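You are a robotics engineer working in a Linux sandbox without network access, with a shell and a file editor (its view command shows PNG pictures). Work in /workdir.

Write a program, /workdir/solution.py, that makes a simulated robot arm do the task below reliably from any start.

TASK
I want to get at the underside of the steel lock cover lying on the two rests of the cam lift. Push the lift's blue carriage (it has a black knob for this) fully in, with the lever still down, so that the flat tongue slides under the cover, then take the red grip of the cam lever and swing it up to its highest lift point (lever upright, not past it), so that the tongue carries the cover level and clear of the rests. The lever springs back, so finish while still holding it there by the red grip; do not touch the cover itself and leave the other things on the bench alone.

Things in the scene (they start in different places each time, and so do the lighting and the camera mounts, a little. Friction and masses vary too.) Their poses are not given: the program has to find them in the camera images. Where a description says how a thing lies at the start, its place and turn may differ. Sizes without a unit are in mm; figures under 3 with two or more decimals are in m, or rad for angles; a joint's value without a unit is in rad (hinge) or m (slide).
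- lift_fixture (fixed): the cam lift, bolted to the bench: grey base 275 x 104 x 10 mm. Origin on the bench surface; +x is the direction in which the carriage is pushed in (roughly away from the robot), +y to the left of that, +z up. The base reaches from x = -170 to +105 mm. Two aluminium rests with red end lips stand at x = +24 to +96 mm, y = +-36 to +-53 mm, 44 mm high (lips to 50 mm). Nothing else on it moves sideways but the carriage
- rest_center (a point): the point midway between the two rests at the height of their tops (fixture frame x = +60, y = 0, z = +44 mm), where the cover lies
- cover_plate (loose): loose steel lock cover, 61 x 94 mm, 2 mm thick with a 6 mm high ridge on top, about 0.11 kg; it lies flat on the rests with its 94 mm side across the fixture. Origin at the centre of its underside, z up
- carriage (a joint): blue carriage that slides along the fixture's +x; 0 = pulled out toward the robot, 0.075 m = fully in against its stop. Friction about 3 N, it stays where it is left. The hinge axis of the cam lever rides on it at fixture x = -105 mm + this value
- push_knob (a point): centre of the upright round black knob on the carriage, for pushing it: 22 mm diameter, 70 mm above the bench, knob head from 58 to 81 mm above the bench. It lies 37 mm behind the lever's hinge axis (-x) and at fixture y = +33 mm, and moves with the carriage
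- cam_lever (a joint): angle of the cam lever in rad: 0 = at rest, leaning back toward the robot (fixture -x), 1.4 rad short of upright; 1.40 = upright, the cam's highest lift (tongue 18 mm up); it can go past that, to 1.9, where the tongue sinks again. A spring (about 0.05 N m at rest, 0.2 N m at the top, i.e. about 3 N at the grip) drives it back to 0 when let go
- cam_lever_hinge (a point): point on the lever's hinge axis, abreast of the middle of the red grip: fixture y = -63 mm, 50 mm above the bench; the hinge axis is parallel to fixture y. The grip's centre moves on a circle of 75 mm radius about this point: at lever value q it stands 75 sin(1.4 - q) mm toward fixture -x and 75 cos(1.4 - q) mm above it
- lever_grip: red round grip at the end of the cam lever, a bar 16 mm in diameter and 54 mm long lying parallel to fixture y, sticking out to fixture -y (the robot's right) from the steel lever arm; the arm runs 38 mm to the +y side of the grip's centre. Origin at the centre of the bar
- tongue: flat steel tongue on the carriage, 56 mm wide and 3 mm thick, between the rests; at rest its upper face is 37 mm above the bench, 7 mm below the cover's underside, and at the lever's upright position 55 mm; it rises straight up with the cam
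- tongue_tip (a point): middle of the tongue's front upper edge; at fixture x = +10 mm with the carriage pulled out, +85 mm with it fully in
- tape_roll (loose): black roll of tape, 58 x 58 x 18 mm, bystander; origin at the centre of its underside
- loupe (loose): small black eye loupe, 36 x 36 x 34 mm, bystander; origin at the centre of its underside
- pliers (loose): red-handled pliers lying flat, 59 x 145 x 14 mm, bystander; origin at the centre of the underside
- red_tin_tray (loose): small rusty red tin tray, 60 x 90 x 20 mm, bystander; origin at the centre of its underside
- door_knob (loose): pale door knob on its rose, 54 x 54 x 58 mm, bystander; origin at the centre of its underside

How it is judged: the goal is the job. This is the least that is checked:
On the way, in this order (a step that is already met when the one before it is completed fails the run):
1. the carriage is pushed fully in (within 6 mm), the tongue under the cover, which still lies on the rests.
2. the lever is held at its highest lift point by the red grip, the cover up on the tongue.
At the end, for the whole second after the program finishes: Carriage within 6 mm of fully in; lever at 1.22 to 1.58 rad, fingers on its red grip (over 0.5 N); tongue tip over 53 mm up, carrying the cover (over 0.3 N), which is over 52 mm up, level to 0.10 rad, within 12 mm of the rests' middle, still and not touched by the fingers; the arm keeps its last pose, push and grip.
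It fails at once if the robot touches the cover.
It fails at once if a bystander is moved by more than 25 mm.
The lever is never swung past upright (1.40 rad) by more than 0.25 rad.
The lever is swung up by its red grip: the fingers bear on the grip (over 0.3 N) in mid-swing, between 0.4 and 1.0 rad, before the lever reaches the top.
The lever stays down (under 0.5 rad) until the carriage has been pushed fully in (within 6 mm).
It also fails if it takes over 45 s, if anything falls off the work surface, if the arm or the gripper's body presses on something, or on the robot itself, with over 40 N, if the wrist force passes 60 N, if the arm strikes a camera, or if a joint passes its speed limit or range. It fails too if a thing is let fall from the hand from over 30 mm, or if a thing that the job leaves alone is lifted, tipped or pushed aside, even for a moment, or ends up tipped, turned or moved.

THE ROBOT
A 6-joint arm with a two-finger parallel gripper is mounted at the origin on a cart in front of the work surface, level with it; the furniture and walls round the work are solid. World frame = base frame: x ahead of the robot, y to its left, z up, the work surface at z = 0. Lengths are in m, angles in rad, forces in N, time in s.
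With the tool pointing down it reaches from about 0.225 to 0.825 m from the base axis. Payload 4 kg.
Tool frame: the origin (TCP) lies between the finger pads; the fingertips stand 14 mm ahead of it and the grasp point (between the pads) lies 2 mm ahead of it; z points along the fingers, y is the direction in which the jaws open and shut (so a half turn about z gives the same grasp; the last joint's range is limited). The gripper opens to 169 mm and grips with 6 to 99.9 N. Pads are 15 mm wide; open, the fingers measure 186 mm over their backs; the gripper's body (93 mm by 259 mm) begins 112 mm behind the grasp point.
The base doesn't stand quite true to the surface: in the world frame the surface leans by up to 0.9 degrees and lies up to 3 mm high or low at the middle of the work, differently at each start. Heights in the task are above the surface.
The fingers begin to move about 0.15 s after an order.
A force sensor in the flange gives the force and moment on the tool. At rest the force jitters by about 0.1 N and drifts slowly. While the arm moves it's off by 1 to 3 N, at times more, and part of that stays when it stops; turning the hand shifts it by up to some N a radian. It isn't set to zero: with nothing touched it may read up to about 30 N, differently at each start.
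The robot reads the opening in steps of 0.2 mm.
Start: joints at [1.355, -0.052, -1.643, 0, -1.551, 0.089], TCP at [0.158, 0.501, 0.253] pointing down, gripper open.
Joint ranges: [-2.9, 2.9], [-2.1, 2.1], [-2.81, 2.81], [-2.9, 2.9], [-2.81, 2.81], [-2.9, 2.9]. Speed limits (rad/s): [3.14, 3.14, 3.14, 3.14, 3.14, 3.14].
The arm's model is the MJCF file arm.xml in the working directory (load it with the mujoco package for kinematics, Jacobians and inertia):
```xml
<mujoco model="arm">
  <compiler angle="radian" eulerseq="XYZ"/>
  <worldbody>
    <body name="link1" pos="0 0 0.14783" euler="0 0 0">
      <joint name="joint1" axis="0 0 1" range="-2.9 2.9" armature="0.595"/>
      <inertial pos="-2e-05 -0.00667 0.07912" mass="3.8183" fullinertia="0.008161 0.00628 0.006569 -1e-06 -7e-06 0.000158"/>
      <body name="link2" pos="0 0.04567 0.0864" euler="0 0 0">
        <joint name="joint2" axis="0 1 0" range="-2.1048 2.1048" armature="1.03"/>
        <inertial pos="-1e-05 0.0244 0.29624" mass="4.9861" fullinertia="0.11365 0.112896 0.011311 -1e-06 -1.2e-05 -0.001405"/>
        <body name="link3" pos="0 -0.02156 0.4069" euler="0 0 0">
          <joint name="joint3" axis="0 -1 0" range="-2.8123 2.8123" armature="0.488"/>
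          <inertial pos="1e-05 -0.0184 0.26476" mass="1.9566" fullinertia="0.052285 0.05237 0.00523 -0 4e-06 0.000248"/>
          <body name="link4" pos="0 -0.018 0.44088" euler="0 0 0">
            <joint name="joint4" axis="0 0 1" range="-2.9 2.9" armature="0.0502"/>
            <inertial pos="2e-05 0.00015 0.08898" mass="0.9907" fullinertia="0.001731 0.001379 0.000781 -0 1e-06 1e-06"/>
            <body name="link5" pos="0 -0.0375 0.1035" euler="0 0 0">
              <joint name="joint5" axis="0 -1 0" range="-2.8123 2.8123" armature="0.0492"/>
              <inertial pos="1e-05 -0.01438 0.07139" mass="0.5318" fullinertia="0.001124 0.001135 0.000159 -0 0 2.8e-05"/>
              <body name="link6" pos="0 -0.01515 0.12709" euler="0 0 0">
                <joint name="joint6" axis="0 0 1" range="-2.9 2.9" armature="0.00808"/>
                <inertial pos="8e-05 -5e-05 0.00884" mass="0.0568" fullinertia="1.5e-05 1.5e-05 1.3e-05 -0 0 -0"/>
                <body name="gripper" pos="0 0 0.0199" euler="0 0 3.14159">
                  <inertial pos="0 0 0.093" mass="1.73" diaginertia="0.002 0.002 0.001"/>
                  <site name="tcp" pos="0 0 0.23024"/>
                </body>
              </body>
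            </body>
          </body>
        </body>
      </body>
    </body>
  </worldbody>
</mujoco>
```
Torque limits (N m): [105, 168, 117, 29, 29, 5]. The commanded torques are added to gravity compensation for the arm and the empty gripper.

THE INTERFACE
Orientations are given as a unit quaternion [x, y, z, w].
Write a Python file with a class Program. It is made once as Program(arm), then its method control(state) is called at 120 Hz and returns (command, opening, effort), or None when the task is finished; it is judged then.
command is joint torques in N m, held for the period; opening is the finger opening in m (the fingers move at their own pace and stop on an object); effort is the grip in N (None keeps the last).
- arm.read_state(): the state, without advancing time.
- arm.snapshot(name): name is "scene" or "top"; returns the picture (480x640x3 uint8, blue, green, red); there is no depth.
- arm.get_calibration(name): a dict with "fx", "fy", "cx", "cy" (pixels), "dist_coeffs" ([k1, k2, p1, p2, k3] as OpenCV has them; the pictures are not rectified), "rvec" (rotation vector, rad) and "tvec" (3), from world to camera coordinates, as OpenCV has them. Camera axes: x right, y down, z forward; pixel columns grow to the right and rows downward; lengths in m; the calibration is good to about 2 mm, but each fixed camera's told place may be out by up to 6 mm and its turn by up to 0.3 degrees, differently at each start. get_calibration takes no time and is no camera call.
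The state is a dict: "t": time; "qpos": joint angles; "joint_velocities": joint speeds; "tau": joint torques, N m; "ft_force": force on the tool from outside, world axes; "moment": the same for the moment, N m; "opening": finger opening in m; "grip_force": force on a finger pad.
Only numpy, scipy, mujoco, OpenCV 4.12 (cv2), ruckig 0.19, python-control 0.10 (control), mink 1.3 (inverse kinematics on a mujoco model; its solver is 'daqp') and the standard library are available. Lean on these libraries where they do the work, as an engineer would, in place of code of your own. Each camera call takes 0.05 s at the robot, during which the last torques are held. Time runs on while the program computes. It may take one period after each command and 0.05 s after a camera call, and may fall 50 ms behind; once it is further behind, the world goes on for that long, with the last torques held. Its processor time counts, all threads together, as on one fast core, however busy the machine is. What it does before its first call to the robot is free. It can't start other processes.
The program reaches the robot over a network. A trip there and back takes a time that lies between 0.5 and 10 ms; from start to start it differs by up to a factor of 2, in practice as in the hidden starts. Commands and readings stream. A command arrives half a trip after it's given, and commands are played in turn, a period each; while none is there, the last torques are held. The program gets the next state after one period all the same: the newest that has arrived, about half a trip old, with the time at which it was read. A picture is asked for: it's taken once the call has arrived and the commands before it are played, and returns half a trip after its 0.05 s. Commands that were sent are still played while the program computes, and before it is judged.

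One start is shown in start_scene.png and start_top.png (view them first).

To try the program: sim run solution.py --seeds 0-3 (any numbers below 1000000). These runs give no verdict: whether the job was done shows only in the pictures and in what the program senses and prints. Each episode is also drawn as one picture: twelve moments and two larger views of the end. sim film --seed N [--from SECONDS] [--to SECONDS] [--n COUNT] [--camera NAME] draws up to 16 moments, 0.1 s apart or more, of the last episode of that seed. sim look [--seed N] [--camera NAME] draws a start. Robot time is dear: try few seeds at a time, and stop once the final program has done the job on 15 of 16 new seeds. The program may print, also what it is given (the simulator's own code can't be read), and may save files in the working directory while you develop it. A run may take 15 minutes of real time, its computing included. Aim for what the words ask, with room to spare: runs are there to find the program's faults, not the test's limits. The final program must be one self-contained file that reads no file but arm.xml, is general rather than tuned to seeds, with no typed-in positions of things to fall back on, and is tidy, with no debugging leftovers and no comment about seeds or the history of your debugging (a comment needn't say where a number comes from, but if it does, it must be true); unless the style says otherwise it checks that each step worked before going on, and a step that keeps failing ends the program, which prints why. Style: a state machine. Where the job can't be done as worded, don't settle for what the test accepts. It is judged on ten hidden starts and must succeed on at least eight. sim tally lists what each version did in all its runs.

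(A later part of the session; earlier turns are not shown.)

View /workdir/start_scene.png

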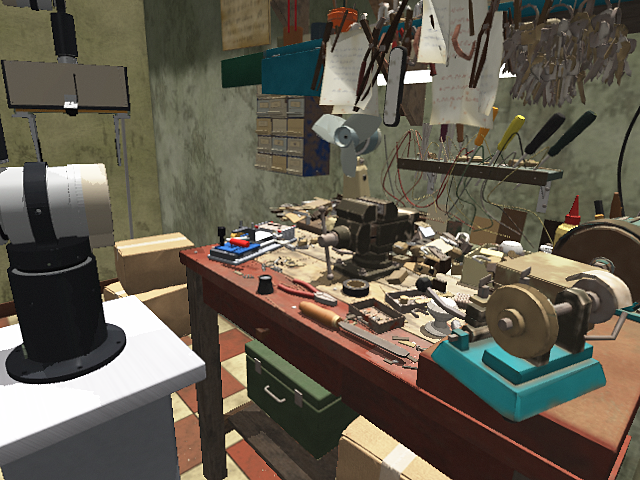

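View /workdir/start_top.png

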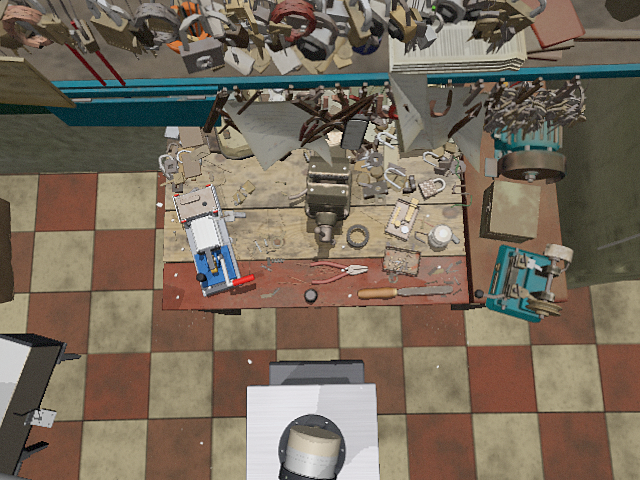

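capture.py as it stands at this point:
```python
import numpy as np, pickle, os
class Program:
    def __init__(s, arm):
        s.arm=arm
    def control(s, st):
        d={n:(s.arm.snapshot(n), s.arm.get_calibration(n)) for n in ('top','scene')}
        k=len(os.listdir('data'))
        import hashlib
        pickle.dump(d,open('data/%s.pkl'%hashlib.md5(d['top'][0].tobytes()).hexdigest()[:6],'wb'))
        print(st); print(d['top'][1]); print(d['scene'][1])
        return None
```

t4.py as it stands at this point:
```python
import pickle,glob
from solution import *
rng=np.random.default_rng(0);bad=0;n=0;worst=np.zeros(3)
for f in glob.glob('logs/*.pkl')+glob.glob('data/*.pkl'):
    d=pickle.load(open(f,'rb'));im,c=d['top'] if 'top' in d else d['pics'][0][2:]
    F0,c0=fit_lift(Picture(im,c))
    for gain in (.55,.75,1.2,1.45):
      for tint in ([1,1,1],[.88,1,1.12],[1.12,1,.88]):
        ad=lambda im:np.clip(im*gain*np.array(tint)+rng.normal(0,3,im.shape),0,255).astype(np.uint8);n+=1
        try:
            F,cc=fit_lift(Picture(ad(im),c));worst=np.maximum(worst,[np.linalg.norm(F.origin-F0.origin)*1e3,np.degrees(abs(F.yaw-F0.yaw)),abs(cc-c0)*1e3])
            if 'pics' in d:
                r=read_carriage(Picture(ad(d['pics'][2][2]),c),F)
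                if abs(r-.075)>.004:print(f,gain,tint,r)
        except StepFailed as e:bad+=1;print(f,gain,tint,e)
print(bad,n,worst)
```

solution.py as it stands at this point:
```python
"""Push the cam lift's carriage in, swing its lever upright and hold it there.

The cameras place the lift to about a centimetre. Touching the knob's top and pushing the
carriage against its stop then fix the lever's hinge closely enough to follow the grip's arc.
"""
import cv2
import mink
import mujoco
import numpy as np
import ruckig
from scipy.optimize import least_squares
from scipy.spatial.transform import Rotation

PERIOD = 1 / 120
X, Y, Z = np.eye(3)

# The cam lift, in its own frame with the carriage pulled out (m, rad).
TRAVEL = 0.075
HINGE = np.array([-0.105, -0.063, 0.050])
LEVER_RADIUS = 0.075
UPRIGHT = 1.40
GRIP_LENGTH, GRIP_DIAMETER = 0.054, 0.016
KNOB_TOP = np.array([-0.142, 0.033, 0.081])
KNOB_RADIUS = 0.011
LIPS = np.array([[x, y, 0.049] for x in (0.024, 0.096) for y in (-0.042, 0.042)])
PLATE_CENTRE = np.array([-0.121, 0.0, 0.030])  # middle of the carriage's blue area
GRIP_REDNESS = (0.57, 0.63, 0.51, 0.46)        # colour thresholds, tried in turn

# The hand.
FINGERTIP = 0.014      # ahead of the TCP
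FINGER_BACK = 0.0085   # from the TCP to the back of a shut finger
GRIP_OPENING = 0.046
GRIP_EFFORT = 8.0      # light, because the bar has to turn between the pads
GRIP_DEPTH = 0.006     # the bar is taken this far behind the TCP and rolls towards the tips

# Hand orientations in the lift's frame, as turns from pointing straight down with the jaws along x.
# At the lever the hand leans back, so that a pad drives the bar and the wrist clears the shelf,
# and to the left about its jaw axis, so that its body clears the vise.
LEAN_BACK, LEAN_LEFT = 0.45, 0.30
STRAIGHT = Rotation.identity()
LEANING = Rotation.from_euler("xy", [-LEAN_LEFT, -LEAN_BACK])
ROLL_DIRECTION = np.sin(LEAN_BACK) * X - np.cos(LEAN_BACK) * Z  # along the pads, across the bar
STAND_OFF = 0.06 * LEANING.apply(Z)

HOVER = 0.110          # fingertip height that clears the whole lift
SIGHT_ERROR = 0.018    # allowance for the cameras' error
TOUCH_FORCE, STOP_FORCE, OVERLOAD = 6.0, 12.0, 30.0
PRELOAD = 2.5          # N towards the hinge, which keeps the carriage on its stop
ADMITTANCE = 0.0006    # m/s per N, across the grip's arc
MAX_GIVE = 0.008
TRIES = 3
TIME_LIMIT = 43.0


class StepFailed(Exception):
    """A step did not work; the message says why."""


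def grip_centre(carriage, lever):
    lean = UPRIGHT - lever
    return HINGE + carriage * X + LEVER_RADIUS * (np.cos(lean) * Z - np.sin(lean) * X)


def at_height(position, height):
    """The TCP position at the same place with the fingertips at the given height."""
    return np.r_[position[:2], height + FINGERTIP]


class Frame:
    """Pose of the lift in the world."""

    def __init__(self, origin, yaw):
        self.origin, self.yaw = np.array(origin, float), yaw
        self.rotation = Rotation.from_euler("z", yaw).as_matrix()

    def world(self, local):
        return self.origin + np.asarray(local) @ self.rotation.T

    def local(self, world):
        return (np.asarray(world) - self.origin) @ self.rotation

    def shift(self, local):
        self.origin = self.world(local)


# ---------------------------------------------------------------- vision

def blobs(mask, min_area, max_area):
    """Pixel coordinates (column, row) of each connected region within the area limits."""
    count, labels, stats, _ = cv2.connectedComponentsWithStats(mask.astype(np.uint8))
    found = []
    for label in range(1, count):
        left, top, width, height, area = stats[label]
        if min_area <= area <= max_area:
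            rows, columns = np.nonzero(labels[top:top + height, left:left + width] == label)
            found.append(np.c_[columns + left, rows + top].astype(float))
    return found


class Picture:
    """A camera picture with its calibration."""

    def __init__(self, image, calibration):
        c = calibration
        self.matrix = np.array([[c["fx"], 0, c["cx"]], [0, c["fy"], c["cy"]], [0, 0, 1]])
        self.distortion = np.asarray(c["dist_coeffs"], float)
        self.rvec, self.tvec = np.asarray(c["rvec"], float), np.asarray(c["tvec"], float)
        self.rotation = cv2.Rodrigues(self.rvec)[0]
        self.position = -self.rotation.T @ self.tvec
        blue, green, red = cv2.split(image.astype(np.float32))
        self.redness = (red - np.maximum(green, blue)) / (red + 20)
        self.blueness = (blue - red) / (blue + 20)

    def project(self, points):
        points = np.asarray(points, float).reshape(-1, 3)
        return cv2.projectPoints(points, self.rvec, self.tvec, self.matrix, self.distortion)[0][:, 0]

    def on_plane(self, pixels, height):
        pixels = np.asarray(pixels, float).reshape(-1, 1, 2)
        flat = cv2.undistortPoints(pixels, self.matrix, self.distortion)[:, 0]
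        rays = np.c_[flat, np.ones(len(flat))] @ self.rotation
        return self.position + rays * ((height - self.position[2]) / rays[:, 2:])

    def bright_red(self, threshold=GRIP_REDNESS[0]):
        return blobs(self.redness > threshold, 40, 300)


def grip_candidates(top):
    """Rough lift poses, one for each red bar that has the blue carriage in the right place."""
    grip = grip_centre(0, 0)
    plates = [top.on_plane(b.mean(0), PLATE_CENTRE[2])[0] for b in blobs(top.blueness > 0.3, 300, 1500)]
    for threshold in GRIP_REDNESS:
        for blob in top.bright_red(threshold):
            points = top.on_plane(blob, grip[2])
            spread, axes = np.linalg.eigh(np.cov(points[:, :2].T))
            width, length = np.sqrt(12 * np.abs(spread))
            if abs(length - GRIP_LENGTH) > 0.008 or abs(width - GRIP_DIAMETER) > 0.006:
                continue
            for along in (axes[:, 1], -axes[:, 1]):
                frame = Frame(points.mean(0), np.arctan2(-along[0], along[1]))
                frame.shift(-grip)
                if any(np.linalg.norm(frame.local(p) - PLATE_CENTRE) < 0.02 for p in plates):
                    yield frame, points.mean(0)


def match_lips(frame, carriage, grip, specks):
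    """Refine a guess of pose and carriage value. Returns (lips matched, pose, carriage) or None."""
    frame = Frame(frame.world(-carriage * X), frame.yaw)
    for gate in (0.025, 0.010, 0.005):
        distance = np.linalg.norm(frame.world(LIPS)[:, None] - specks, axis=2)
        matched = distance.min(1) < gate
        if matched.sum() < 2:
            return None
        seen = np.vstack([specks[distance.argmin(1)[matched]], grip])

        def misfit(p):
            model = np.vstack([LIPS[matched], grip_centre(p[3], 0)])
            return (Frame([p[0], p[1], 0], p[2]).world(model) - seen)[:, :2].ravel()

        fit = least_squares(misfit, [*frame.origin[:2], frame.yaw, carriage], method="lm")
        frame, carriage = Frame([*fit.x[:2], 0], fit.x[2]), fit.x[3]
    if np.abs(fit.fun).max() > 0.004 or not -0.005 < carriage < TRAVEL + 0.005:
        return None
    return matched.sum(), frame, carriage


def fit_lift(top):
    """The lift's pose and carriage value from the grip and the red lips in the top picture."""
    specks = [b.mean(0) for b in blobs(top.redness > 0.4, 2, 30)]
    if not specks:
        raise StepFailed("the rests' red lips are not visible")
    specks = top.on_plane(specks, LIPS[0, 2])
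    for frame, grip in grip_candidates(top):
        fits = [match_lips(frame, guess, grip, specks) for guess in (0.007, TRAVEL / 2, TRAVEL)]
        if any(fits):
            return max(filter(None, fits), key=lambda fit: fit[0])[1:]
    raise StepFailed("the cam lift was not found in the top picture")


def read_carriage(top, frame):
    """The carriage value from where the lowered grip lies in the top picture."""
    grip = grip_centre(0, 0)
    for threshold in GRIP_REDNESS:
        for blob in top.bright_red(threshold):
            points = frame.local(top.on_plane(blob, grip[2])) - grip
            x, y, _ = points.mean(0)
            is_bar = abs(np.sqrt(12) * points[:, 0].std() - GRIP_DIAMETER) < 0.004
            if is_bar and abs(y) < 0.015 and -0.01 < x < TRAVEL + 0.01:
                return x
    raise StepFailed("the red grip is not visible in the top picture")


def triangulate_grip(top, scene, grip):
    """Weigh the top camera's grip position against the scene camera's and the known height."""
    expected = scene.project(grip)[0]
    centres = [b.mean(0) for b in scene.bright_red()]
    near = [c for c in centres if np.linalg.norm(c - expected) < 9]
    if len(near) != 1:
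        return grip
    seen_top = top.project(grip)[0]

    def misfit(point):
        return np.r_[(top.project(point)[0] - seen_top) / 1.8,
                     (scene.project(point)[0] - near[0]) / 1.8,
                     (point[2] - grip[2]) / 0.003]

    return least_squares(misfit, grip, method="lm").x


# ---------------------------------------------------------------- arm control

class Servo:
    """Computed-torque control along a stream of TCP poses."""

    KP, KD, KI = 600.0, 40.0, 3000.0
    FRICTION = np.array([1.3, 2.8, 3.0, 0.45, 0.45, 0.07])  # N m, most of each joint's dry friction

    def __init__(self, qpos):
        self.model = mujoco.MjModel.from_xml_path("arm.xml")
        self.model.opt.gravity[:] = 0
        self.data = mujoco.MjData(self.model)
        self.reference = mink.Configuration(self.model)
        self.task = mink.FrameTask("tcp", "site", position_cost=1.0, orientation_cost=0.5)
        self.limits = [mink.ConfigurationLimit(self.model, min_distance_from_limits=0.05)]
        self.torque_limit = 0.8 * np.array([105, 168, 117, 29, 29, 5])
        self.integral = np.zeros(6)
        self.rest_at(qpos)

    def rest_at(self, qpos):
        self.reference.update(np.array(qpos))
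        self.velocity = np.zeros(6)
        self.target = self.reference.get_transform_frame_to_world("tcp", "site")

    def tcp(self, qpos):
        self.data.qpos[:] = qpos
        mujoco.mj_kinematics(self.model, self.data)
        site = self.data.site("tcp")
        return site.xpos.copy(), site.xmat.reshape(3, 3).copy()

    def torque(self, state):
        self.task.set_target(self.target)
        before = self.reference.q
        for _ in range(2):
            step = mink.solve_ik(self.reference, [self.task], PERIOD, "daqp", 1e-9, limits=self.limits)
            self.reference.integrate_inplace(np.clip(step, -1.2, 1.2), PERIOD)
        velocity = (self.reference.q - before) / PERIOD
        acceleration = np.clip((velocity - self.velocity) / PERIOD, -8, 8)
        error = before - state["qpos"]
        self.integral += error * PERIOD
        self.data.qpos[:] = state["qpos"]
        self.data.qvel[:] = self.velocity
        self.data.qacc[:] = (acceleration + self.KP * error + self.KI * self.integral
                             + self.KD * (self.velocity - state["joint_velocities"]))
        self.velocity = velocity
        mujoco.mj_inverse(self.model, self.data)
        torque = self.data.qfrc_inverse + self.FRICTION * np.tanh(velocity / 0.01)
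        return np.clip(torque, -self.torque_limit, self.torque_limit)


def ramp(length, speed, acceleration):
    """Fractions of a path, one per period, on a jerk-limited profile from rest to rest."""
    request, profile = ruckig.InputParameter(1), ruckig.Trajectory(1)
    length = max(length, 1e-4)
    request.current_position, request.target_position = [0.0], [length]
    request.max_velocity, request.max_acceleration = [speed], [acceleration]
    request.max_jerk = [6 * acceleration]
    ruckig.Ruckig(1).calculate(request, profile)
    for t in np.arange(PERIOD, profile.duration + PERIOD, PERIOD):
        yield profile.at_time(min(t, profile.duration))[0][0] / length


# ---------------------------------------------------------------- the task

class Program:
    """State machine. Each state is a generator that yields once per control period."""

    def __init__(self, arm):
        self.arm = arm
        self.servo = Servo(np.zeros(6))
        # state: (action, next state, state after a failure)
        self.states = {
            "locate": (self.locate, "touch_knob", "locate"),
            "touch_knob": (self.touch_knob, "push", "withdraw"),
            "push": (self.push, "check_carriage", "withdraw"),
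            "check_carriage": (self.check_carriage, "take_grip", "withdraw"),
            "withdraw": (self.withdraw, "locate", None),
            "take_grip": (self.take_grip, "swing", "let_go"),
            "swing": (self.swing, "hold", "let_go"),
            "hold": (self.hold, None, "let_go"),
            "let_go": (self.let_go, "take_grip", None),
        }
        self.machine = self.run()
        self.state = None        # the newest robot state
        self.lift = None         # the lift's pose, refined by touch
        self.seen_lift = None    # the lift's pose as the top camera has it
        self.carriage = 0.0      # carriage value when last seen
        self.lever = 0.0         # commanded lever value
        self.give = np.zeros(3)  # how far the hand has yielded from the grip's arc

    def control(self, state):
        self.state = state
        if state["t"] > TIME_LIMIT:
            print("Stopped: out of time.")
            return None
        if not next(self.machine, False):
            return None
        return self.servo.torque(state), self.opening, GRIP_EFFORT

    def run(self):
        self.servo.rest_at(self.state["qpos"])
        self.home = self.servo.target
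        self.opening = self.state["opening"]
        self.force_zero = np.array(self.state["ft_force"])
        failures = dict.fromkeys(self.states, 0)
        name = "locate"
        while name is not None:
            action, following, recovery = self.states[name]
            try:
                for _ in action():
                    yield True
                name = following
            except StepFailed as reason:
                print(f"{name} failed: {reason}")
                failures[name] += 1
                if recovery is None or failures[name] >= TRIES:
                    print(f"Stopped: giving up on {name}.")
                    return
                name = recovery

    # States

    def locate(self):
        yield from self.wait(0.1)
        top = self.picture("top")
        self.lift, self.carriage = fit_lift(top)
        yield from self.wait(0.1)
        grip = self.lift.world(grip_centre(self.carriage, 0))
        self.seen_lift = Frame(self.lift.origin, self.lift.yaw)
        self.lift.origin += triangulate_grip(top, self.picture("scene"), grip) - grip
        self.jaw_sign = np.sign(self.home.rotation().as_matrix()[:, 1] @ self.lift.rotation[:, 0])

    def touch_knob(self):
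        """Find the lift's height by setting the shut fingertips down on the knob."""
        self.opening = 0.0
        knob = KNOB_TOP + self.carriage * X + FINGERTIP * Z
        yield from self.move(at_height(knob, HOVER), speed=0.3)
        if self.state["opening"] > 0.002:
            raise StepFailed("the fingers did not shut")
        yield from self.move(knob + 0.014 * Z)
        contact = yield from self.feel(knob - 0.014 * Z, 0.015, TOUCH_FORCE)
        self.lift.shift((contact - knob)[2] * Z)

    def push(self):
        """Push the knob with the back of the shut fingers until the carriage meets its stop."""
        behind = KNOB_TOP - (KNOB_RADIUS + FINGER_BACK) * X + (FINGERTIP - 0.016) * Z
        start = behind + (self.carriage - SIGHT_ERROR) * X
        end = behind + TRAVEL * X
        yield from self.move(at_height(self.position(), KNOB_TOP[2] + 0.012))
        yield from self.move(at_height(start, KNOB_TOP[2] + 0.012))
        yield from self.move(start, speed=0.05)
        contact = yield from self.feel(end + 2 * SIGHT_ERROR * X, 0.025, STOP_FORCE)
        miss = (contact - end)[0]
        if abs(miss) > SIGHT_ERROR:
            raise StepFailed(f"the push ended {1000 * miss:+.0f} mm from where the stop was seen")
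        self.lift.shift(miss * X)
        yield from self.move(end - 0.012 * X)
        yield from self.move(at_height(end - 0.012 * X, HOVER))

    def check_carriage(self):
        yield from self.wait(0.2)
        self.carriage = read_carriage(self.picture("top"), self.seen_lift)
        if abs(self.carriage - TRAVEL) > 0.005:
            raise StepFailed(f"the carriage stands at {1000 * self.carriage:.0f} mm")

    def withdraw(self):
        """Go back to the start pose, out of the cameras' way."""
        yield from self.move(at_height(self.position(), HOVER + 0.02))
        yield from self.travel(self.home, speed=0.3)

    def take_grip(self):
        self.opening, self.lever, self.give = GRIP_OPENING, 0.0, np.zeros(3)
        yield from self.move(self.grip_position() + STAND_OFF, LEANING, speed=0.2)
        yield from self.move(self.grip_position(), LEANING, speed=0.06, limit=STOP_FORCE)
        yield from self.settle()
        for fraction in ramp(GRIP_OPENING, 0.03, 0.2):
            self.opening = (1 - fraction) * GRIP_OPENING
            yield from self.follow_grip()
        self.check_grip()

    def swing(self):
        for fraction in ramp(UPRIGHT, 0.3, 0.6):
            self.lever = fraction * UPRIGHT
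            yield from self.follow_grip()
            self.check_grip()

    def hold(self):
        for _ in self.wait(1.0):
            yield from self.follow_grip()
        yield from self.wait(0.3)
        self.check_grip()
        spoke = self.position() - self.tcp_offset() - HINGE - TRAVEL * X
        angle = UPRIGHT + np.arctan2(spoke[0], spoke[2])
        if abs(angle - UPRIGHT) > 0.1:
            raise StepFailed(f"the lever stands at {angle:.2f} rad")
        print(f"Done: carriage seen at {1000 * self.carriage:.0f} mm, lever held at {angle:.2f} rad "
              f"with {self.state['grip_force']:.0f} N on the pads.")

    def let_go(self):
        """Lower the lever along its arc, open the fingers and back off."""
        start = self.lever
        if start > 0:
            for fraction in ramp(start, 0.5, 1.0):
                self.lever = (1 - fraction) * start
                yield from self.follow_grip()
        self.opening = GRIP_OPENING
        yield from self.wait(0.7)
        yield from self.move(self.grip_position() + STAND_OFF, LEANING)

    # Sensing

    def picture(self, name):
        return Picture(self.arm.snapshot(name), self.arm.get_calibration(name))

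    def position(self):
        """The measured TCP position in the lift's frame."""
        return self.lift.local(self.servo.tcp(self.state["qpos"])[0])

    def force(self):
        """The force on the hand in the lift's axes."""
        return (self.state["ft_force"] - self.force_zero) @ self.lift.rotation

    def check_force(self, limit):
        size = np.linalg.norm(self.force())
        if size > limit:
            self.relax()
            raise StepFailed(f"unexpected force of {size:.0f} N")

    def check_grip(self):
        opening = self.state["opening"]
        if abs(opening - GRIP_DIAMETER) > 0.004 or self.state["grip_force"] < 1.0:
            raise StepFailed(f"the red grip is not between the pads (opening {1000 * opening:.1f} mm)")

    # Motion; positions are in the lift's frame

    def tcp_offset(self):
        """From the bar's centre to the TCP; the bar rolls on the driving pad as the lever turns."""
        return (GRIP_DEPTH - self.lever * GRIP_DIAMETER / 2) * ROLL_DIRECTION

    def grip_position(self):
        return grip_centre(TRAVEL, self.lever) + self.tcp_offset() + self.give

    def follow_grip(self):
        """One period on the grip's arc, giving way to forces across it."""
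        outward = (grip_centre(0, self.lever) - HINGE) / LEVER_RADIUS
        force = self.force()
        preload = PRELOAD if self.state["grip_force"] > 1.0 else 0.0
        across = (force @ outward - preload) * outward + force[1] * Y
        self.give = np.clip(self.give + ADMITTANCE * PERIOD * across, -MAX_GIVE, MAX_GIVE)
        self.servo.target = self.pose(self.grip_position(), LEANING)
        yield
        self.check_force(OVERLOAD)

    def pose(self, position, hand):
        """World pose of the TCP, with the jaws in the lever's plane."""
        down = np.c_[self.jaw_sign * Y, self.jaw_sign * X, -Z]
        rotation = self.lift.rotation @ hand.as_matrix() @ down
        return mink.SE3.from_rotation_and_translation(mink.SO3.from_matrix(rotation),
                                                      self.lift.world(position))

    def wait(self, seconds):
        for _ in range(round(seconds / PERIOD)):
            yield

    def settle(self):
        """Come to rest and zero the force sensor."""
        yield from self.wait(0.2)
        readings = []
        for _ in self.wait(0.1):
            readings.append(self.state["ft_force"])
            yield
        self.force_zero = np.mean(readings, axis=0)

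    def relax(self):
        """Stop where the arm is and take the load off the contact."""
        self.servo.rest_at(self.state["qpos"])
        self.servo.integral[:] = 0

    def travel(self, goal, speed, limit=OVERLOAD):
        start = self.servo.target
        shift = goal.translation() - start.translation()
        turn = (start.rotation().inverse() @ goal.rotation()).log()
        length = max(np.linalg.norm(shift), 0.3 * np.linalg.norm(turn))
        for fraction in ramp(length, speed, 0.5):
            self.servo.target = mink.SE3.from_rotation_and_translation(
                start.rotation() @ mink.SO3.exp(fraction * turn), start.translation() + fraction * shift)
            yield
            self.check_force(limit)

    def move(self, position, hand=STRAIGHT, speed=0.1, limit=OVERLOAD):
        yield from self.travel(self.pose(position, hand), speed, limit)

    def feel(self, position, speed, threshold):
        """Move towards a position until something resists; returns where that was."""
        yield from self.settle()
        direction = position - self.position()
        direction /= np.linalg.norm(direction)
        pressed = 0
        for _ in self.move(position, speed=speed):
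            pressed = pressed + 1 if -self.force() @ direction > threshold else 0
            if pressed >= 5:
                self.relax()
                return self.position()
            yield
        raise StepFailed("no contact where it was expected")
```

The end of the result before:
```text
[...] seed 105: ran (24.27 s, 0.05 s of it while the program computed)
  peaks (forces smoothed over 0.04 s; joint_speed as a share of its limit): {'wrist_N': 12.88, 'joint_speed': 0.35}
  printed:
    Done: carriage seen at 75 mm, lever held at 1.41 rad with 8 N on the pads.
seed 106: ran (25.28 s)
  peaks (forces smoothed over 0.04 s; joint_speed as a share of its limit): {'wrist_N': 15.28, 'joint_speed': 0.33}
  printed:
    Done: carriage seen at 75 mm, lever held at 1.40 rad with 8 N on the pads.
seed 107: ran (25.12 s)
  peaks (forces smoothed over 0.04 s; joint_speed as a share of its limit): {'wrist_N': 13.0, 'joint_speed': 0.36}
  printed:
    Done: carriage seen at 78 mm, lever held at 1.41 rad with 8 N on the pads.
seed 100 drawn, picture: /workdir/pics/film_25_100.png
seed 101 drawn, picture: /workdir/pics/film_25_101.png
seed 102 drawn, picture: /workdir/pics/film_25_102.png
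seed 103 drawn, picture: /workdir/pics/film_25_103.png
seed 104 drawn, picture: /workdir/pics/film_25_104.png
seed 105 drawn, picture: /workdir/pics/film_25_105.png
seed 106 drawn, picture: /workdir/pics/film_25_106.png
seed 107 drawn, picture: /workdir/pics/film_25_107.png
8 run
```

```bash
cd /workdir; sim run capture.py --seeds 100 | head -1; cat > t6.py <<'E'
import pickle,glob,os
from solution import *
np.set_printoptions(precision=4,suppress=True,linewidth=160)
f=max(glob.glob('data/*.pkl'),key=os.path.getmtime)
im,c=pickle.load(open(f,'rb'))['top'];P=Picture(im,c)
print([(len(b),b.mean(0)) for b in blobs(P.blueness>.3,100,1500)])
S=P.on_plane([b.mean(0) for b in blobs(P.redness>.4,2,30)],.049)
for F,g in grip_candidates(P):
    L=F.local(S);print(F.origin,np.degrees(F.yaw),L[np.linalg.norm(L-[.06,0,.05],axis=1)<.09,:2].ravel(),[match_lips(F,k,g,S) for k in (.007,.0375,.075)])
a=im[160:320,140:300];r=cv2.cvtColor((np.clip(P.redness[160:320,140:300],0,1)*330).clip(0,255).astype(np.uint8),cv2.COLOR_GRAY2BGR)
cv2.imwrite('z.png',cv2.resize(cv2.hconcat([a,r]),None,fx=6,fy=6,interpolation=cv2.INTER_NEAREST))
E
python t6.py
```

View /workdir/z.png

```text
seed 100: ran (1.4 s)
[(104, array([98.1154, 93.2596])), (291, array([63.8419, 96.2818])), (103, array([488.466 , 127.5146])), (264, array([488.125 , 245.0227])), (123, array([523.5528, 236.8211])), (269, array([520.1747, 258.7398])), (164, array([205.1463, 270.4085])), (430, array([183.3116, 276.2442])), (457, array([501.1422, 287.9978]))]
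[0.5677 0.2716 0.    ] 0.9598765848355463 [ 0.084  -0.0407  0.0838  0.046   0.0116 -0.0424  0.0114  0.0417] [(np.int64(4), <solution.Frame object at 0x7f694d3f79b0>, np.float64(0.01177383756196207)), None, None]
[0.568  0.2713 0.    ] 0.7884532988280626 [ 0.0838 -0.0403  0.0833  0.0464  0.0114 -0.0421  0.011   0.042 ] [(np.int64(4), <solution.Frame object at 0x7f694d3f7cb0>, np.float64(0.011967762975709546)), (np.int64(4), <solution.Frame object at 0x7f694d3f7590>, np.float64(0.011967762983464704)), None]
```

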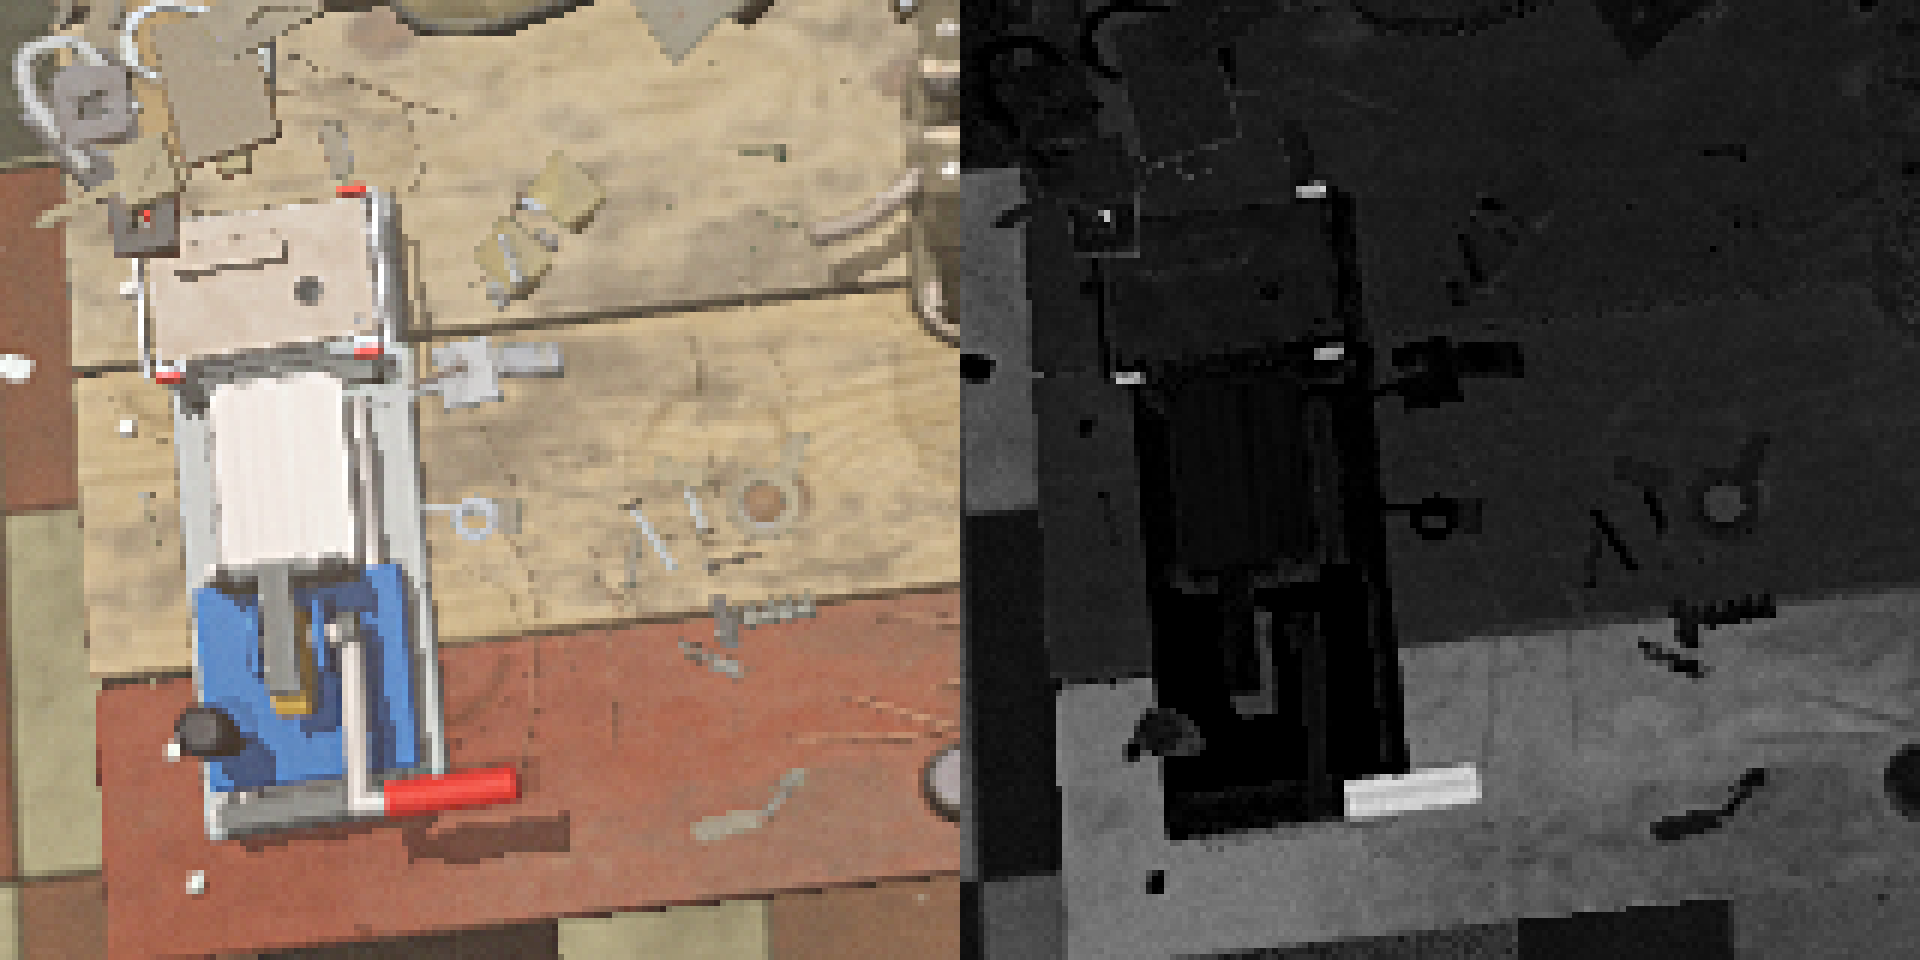

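```bash
cd /workdir; python - <<'E'
s=open('solution.py').read()
def rep(a,b,n=1):
    global s
    assert s.count(a)==n,(a,s.count(a))
    s=s.replace(a,b)
rep('''PLATE_CENTRE = np.array([-0.121, 0.0, 0.030])  # middle of the carriage's blue area
GRIP_REDNESS = (0.57, 0.63, 0.51, 0.46)        # colour''','''BLUE_PLATE = np.array([[x, y, 0.030] for x in np.linspace(-0.155, -0.085, 12)
                       for y in np.linspace(-0.038, 0.038, 12)])  # points on the carriage's top
GRIP_REDNESS = (0.57, 0.63, 0.51, 0.46)  # colour''')
rep('''    plates = [top.on_plane(b.mean(0), PLATE_CENTRE[2])[0] for b in blobs(top.blueness > 0.3, 300, 1500)]
''','')
rep('''any(np.linalg.norm(frame.local(p) - PLATE_CENTRE) < 0.02 for p in plates):''','''top.blue_share(frame.world(BLUE_PLATE)) > 0.3:''')
rep('''        return blobs(self.redness > threshold, 40, 300)
''','''        return blobs(self.redness > threshold, 40, 300)

    def blue_share(self, points):
        pixels = self.project(points).astype(np.float32)[None]
        return np.mean(cv2.remap(self.blueness, pixels, None, cv2.INTER_NEAREST) > 0.3)
''')
rep('(0.025, 0.010, 0.005)','(0.025, 0.010, 0.005, 0.003)')
rep('if abs(self.carriage - TRAVEL) > 0.005:','if self.carriage < TRAVEL - 0.004:')
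rep('''    def tcp(self, qpos):
        self.data.qpos[:] = qpos
        mujoco.mj_kinematics(self.model, self.data)
        site = self.data.site("tcp")
        return site.xpos.copy(), site.xmat.reshape(3, 3).copy()
''','''    def tcp(self, qpos):
        self.data.qpos[:] = qpos
        mujoco.mj_kinematics(self.model, self.data)
        return self.data.site("tcp").xpos.copy()
''')
rep('self.servo.tcp(self.state["qpos"])[0]','self.servo.tcp(self.state["qpos"])')
open('solution.py','w').write(s)
E
python t4.py; cat > t7.py <<'E'
import pickle,glob,time
from solution import *
for f in glob.glob('data/*.pkl'):
    im,c=pickle.load(open(f,'rb'))['top'];t=time.process_time();P=Picture(im,c);F,cc=fit_lift(P);t=time.process_time()-t
    S=P.on_plane([b.mean(0) for b in blobs(P.redness>.4,2,30)],.049);C=list(grip_candidates(P))
    print(len(C),[round(P.blue_share(k.world(BLUE_PLATE)),2) for k,_ in C][:1],(np.linalg.norm(F.world(LIPS)[:,None]-S,axis=2).min(1)*1e3).round(1),round(t,3))
E
python t7.py
```

```text
data/d61f40.pkl 0.55 [0.88, 1, 1.12] the cam lift was not found in the top picture
data/d61f40.pkl 0.75 [0.88, 1, 1.12] the cam lift was not found in the top picture
2 204 [1.82846645 0.86526917 3.12626065]
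4 [np.float64(0.74)] [0.6 0.7 0.8 0.9] 0.034
4 [np.float64(0.67)] [ 0.3  0.6  0.3 71.4] 0.035
4 [np.float64(0.69)] [1.  0.8 2.2 1.8] 0.031
3 [np.float64(0.43)] [1.4 1.3 0.3 2.4] 0.027
4 [np.float64(0.66)] [1.  0.5 0.2 1. ] 0.026
3 [np.float64(0.66)] [0.3 0.  0.3 0.3] 0.027
4 [np.float64(0.69)] [0.8 0.5 0.1 1. ] 0.033
4 [np.float64(0.67)] [0.8 0.8 0.5 0.7] 0.029
4 [np.float64(0.69)] [0.6 0.6 0.9 0.4] 0.031
```

```bash
cd /workdir; sed -i 's/cv2.INTER_NEAREST) > 0.3)/cv2.INTER_NEAREST) > 0.15)/' solution.py; sed -i 's/            if .pics. in d:/            if abs(cc-c0)>.0015:print("dev",f,gain,tint,cc-c0)\n&/' t4.py; python t4.py; python t7.py
```

```text
dev data/d61f40.pkl 0.55 [1, 1, 1] -0.0031262606478132463
dev data/d61f40.pkl 1.45 [0.88, 1, 1.12] -0.002653278540022154
0 204 [1.82846645 0.86526917 3.12626065]
4 [np.float64(0.75)] [0.6 0.7 0.8 0.9] 0.071
4 [np.float64(0.68)] [ 0.3  0.6  0.3 71.4] 0.039
4 [np.float64(0.73)] [1.  0.8 2.2 1.8] 0.036
3 [np.float64(0.63)] [1.4 1.3 0.3 2.4] 0.038
4 [np.float64(0.72)] [1.  0.5 0.2 1. ] 0.046
3 [np.float64(0.67)] [0.3 0.  0.3 0.3] 0.036
4 [np.float64(0.71)] [0.8 0.5 0.1 1. ] 0.062
4 [np.float64(0.73)] [0.8 0.8 0.5 0.7] 0.039
4 [np.float64(0.74)] [0.6 0.6 0.9 0.4] 0.044
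```

```bash
cd /workdir; sed -i 's/abs(width - GRIP_DIAMETER) > 0.006/abs(width - GRIP_DIAMETER) > 0.004/' solution.py; python t4.py; sim run solution.py --seeds 200-207
```

```text
0 204 [1.46366033 0.48321002 1.24918896]
seed 200: ran (25.49 s)
  peaks (forces smoothed over 0.04 s; joint_speed as a share of its limit): {'wrist_N': 16.09, 'joint_speed': 0.39}
  printed:
    Done: carriage seen at 75 mm, lever held at 1.40 rad with 8 N on the pads.
seed 201: ran (24.7 s, 0.05 s of it while the program computed)
  peaks (forces smoothed over 0.04 s; joint_speed as a share of its limit): {'wrist_N': 15.27, 'joint_speed': 0.34}
  printed:
    Done: carriage seen at 75 mm, lever held at 1.40 rad with 8 N on the pads.
seed 202: ran (25.03 s)
  peaks (forces smoothed over 0.04 s; joint_speed as a share of its limit): {'wrist_N': 12.62, 'joint_speed': 0.35}
  printed:
    Done: carriage seen at 75 mm, lever held at 1.40 rad with 8 N on the pads.
seed 203: ran (24.61 s)
  peaks (forces smoothed over 0.04 s; joint_speed as a share of its limit): {'wrist_N': 13.73, 'joint_speed': 0.34}
  printed:
    Done: carriage seen at 75 mm, lever held at 1.40 rad with 8 N on the pads.
seed 204: ran (25.02 s)
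  peaks (forces smoothed over 0.04 s; joint_speed as a share of its limit): {'wrist_N': 14.07, 'joint_speed': 0.38}
  printed:
    Done: carriage seen at 76 mm, lever held at 1.40 rad with 8 N on the pads.
seed 205: ran (25.22 s)
  peaks (forces smoothed over 0.04 s; joint_speed as a share of its limit): {'wrist_N': 14.48, 'joint_speed': 0.29}
  printed:
    Done: carriage seen at 74 mm, lever held at 1.41 rad with 8 N on the pads.
seed 206: ran (24.79 s)
  peaks (forces smoothed over 0.04 s; joint_speed as a share of its limit): {'wrist_N': 14.04, 'joint_speed': 0.33}
  printed:
    Done: carriage seen at 77 mm, lever held at 1.41 rad with 8 N on the pads.
seed 207: ran (24.51 s)
  peaks (forces smoothed over 0.04 s; joint_speed as a share of its limit): {'wrist_N': 12.93, 'joint_speed': 0.36}
  printed:
    Done: carriage seen at 76 mm, lever held at 1.41 rad with 8 N on the pads.
seed 200 drawn, picture: /workdir/pics/film_34_200.png
seed 201 drawn, picture: /workdir/pics/film_34_201.png
seed 202 drawn, picture: /workdir/pics/film_34_202.png
seed 203 drawn, picture: /workdir/pics/film_34_203.png
seed 204 drawn, picture: /workdir/pics/film_34_204.png
seed 205 drawn, picture: /workdir/pics/film_34_205.png
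seed 206 drawn, picture: /workdir/pics/film_34_206.png
seed 207 drawn, picture: /workdir/pics/film_34_207.png
8 run
```

```bash
cd /workdir; sim run solution.py --seeds 208-215 | grep -v -e drawn -e printed:; sim film --seed 200 --from 24 --to 26 --n 1 --camera scene; python -c "
import cv2,glob
for f in glob.glob('pics/part*200*'):print(f,cv2.imread(f).shape)"; sim tally
```

```text
seed 208: ran (24.82 s)
  peaks (forces smoothed over 0.04 s; joint_speed as a share of its limit): {'wrist_N': 12.35, 'joint_speed': 0.34}
    Done: carriage seen at 76 mm, lever held at 1.41 rad with 8 N on the pads.
seed 209: ran (24.81 s)
  peaks (forces smoothed over 0.04 s; joint_speed as a share of its limit): {'wrist_N': 11.71, 'joint_speed': 0.29}
    Done: carriage seen at 77 mm, lever held at 1.42 rad with 8 N on the pads.
seed 210: ran (25.38 s)
  peaks (forces smoothed over 0.04 s; joint_speed as a share of its limit): {'wrist_N': 12.14, 'joint_speed': 0.34}
    Done: carriage seen at 76 mm, lever held at 1.40 rad with 8 N on the pads.
seed 211: ran (24.97 s)
  peaks (forces smoothed over 0.04 s; joint_speed as a share of its limit): {'wrist_N': 13.13, 'joint_speed': 0.36}
    Done: carriage seen at 76 mm, lever held at 1.41 rad with 8 N on the pads.
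seed 212: ran (25.02 s)
  peaks (forces smoothed over 0.04 s; joint_speed as a share of its limit): {'wrist_N': 14.71, 'joint_speed': 0.38}
    Done: carriage seen at 75 mm, lever held at 1.40 rad with 8 N on the pads.
seed 213: ran (24.74 s)
  peaks (forces smoothed over 0.04 s; joint_speed as a share of its limit): {'wrist_N': 14.41, 'joint_speed': 0.3}
    Done: carriage seen at 75 mm, lever held at 1.39 rad with 8 N on the pads.
seed 214: ran (25.12 s)
  peaks (forces smoothed over 0.04 s; joint_speed as a share of its limit): {'wrist_N': 15.81, 'joint_speed': 0.38}
    Done: carriage seen at 73 mm, lever held at 1.39 rad with 8 N on the pads.
seed 215: ran (24.77 s)
  peaks (forces smoothed over 0.04 s; joint_speed as a share of its limit): {'wrist_N': 13.49, 'joint_speed': 0.36}
    Done: carriage seen at 78 mm, lever held at 1.41 rad with 8 N on the pads.
8 run
picture: /workdir/pics/part_1_200.png
pics/part_1_200.png (450, 1200, 3)
version 1, capture.py: 9 runs, on seeds 0-7,100; peak wrist force 1 N, highest fall 0 mm, largest shift of a thing to be left alone 0 mm
version 2, dev.py: 1 runs, on seeds 2; peak wrist force 28 N, highest fall 0 mm, largest shift of a thing to be left alone 0 mm
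version 3, dev.py: 1 runs, on seeds 1; peak wrist force 12 N, highest fall 0 mm, largest shift of a thing to be left alone 0 mm
version 4, dev.py: 1 runs, on seeds 3; peak wrist force 16 N, highest fall 0 mm, largest shift of a thing to be left alone 0 mm
version 5, dev.py: 4 runs, on seeds 4-7; peak wrist force 14 N, highest fall 0 mm, largest shift of a thing to be left alone 0 mm
version 6, inj.py: 2 runs, on seeds 0-1; peak wrist force 13 N, highest fall 0 mm, largest shift of a thing to be left alone 0 mm
version 7, solution.py: 8 runs, on seeds 100-107; peak wrist force 15 N, highest fall 0 mm, largest shift of a thing to be left alone 0 mm
version 8, solution.py as it stands: 16 runs, on seeds 200-215; peak wrist force 16 N, highest fall 0 mm, largest shift of a thing to be left alone 0 mm
```

```bash
cd /workdir; python - <<'E'
import cv2,glob
T=[]
for s in range(200,216):
    im=cv2.imread(sorted(glob.glob(f'pics/film_*_{s}.png'))[-1])[675:,600:]
    c=cv2.resize(im[165:255,195:310],None,fx=4.2,fy=4.2,interpolation=cv2.INTER_CUBIC);c=cv2.convertScaleAbs(c,alpha=1.5);cv2.putText(c,str(s),(5,20),0,.7,(0,255,255),2);T.append(c)
cv2.imwrite('z.png',cv2.vconcat([cv2.hconcat(T[i:i+4]) for i in range(0,16,4)]))
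E
```

View /workdir/z.png

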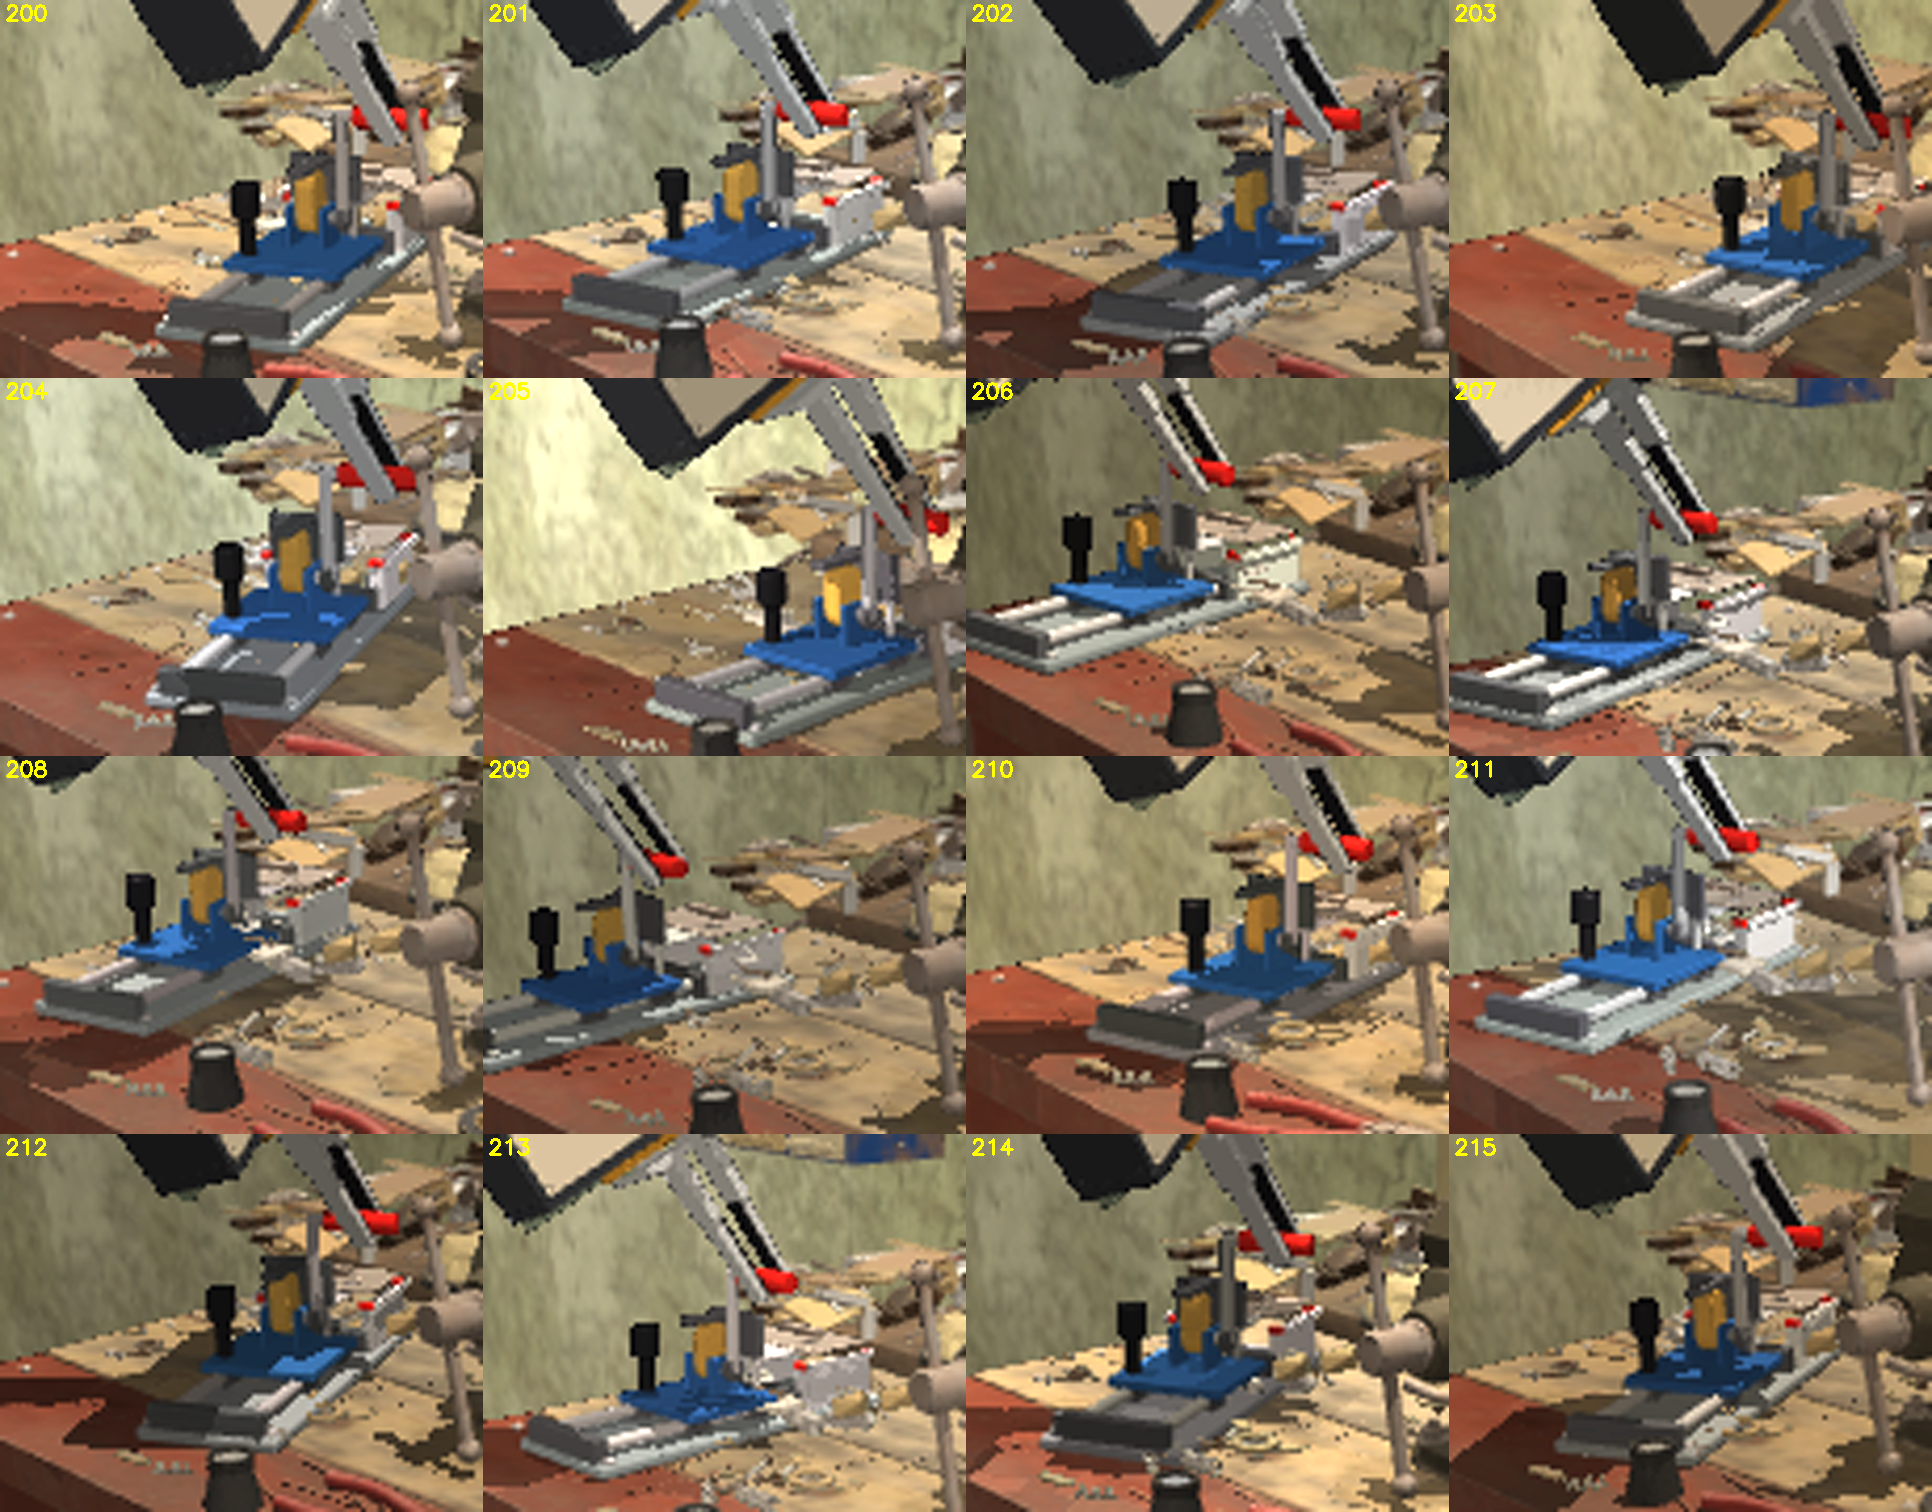

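```bash
cd /workdir; rm -rf data logs __pycache__ t[0-9].py v.py v[0-9].py vis.py ev.py fr.py pl.py mkdev.py dev.py inj.py capture.py [pqstz].png; ls; sim tally | tail -1
```

```text
arm.xml
pics
solution.py
start_scene.png
start_top.png
version 8, solution.py as it stands: 16 runs, on seeds 200-215; peak wrist force 16 N, highest fall 0 mm, largest shift of a thing to be left alone 0 mm
```

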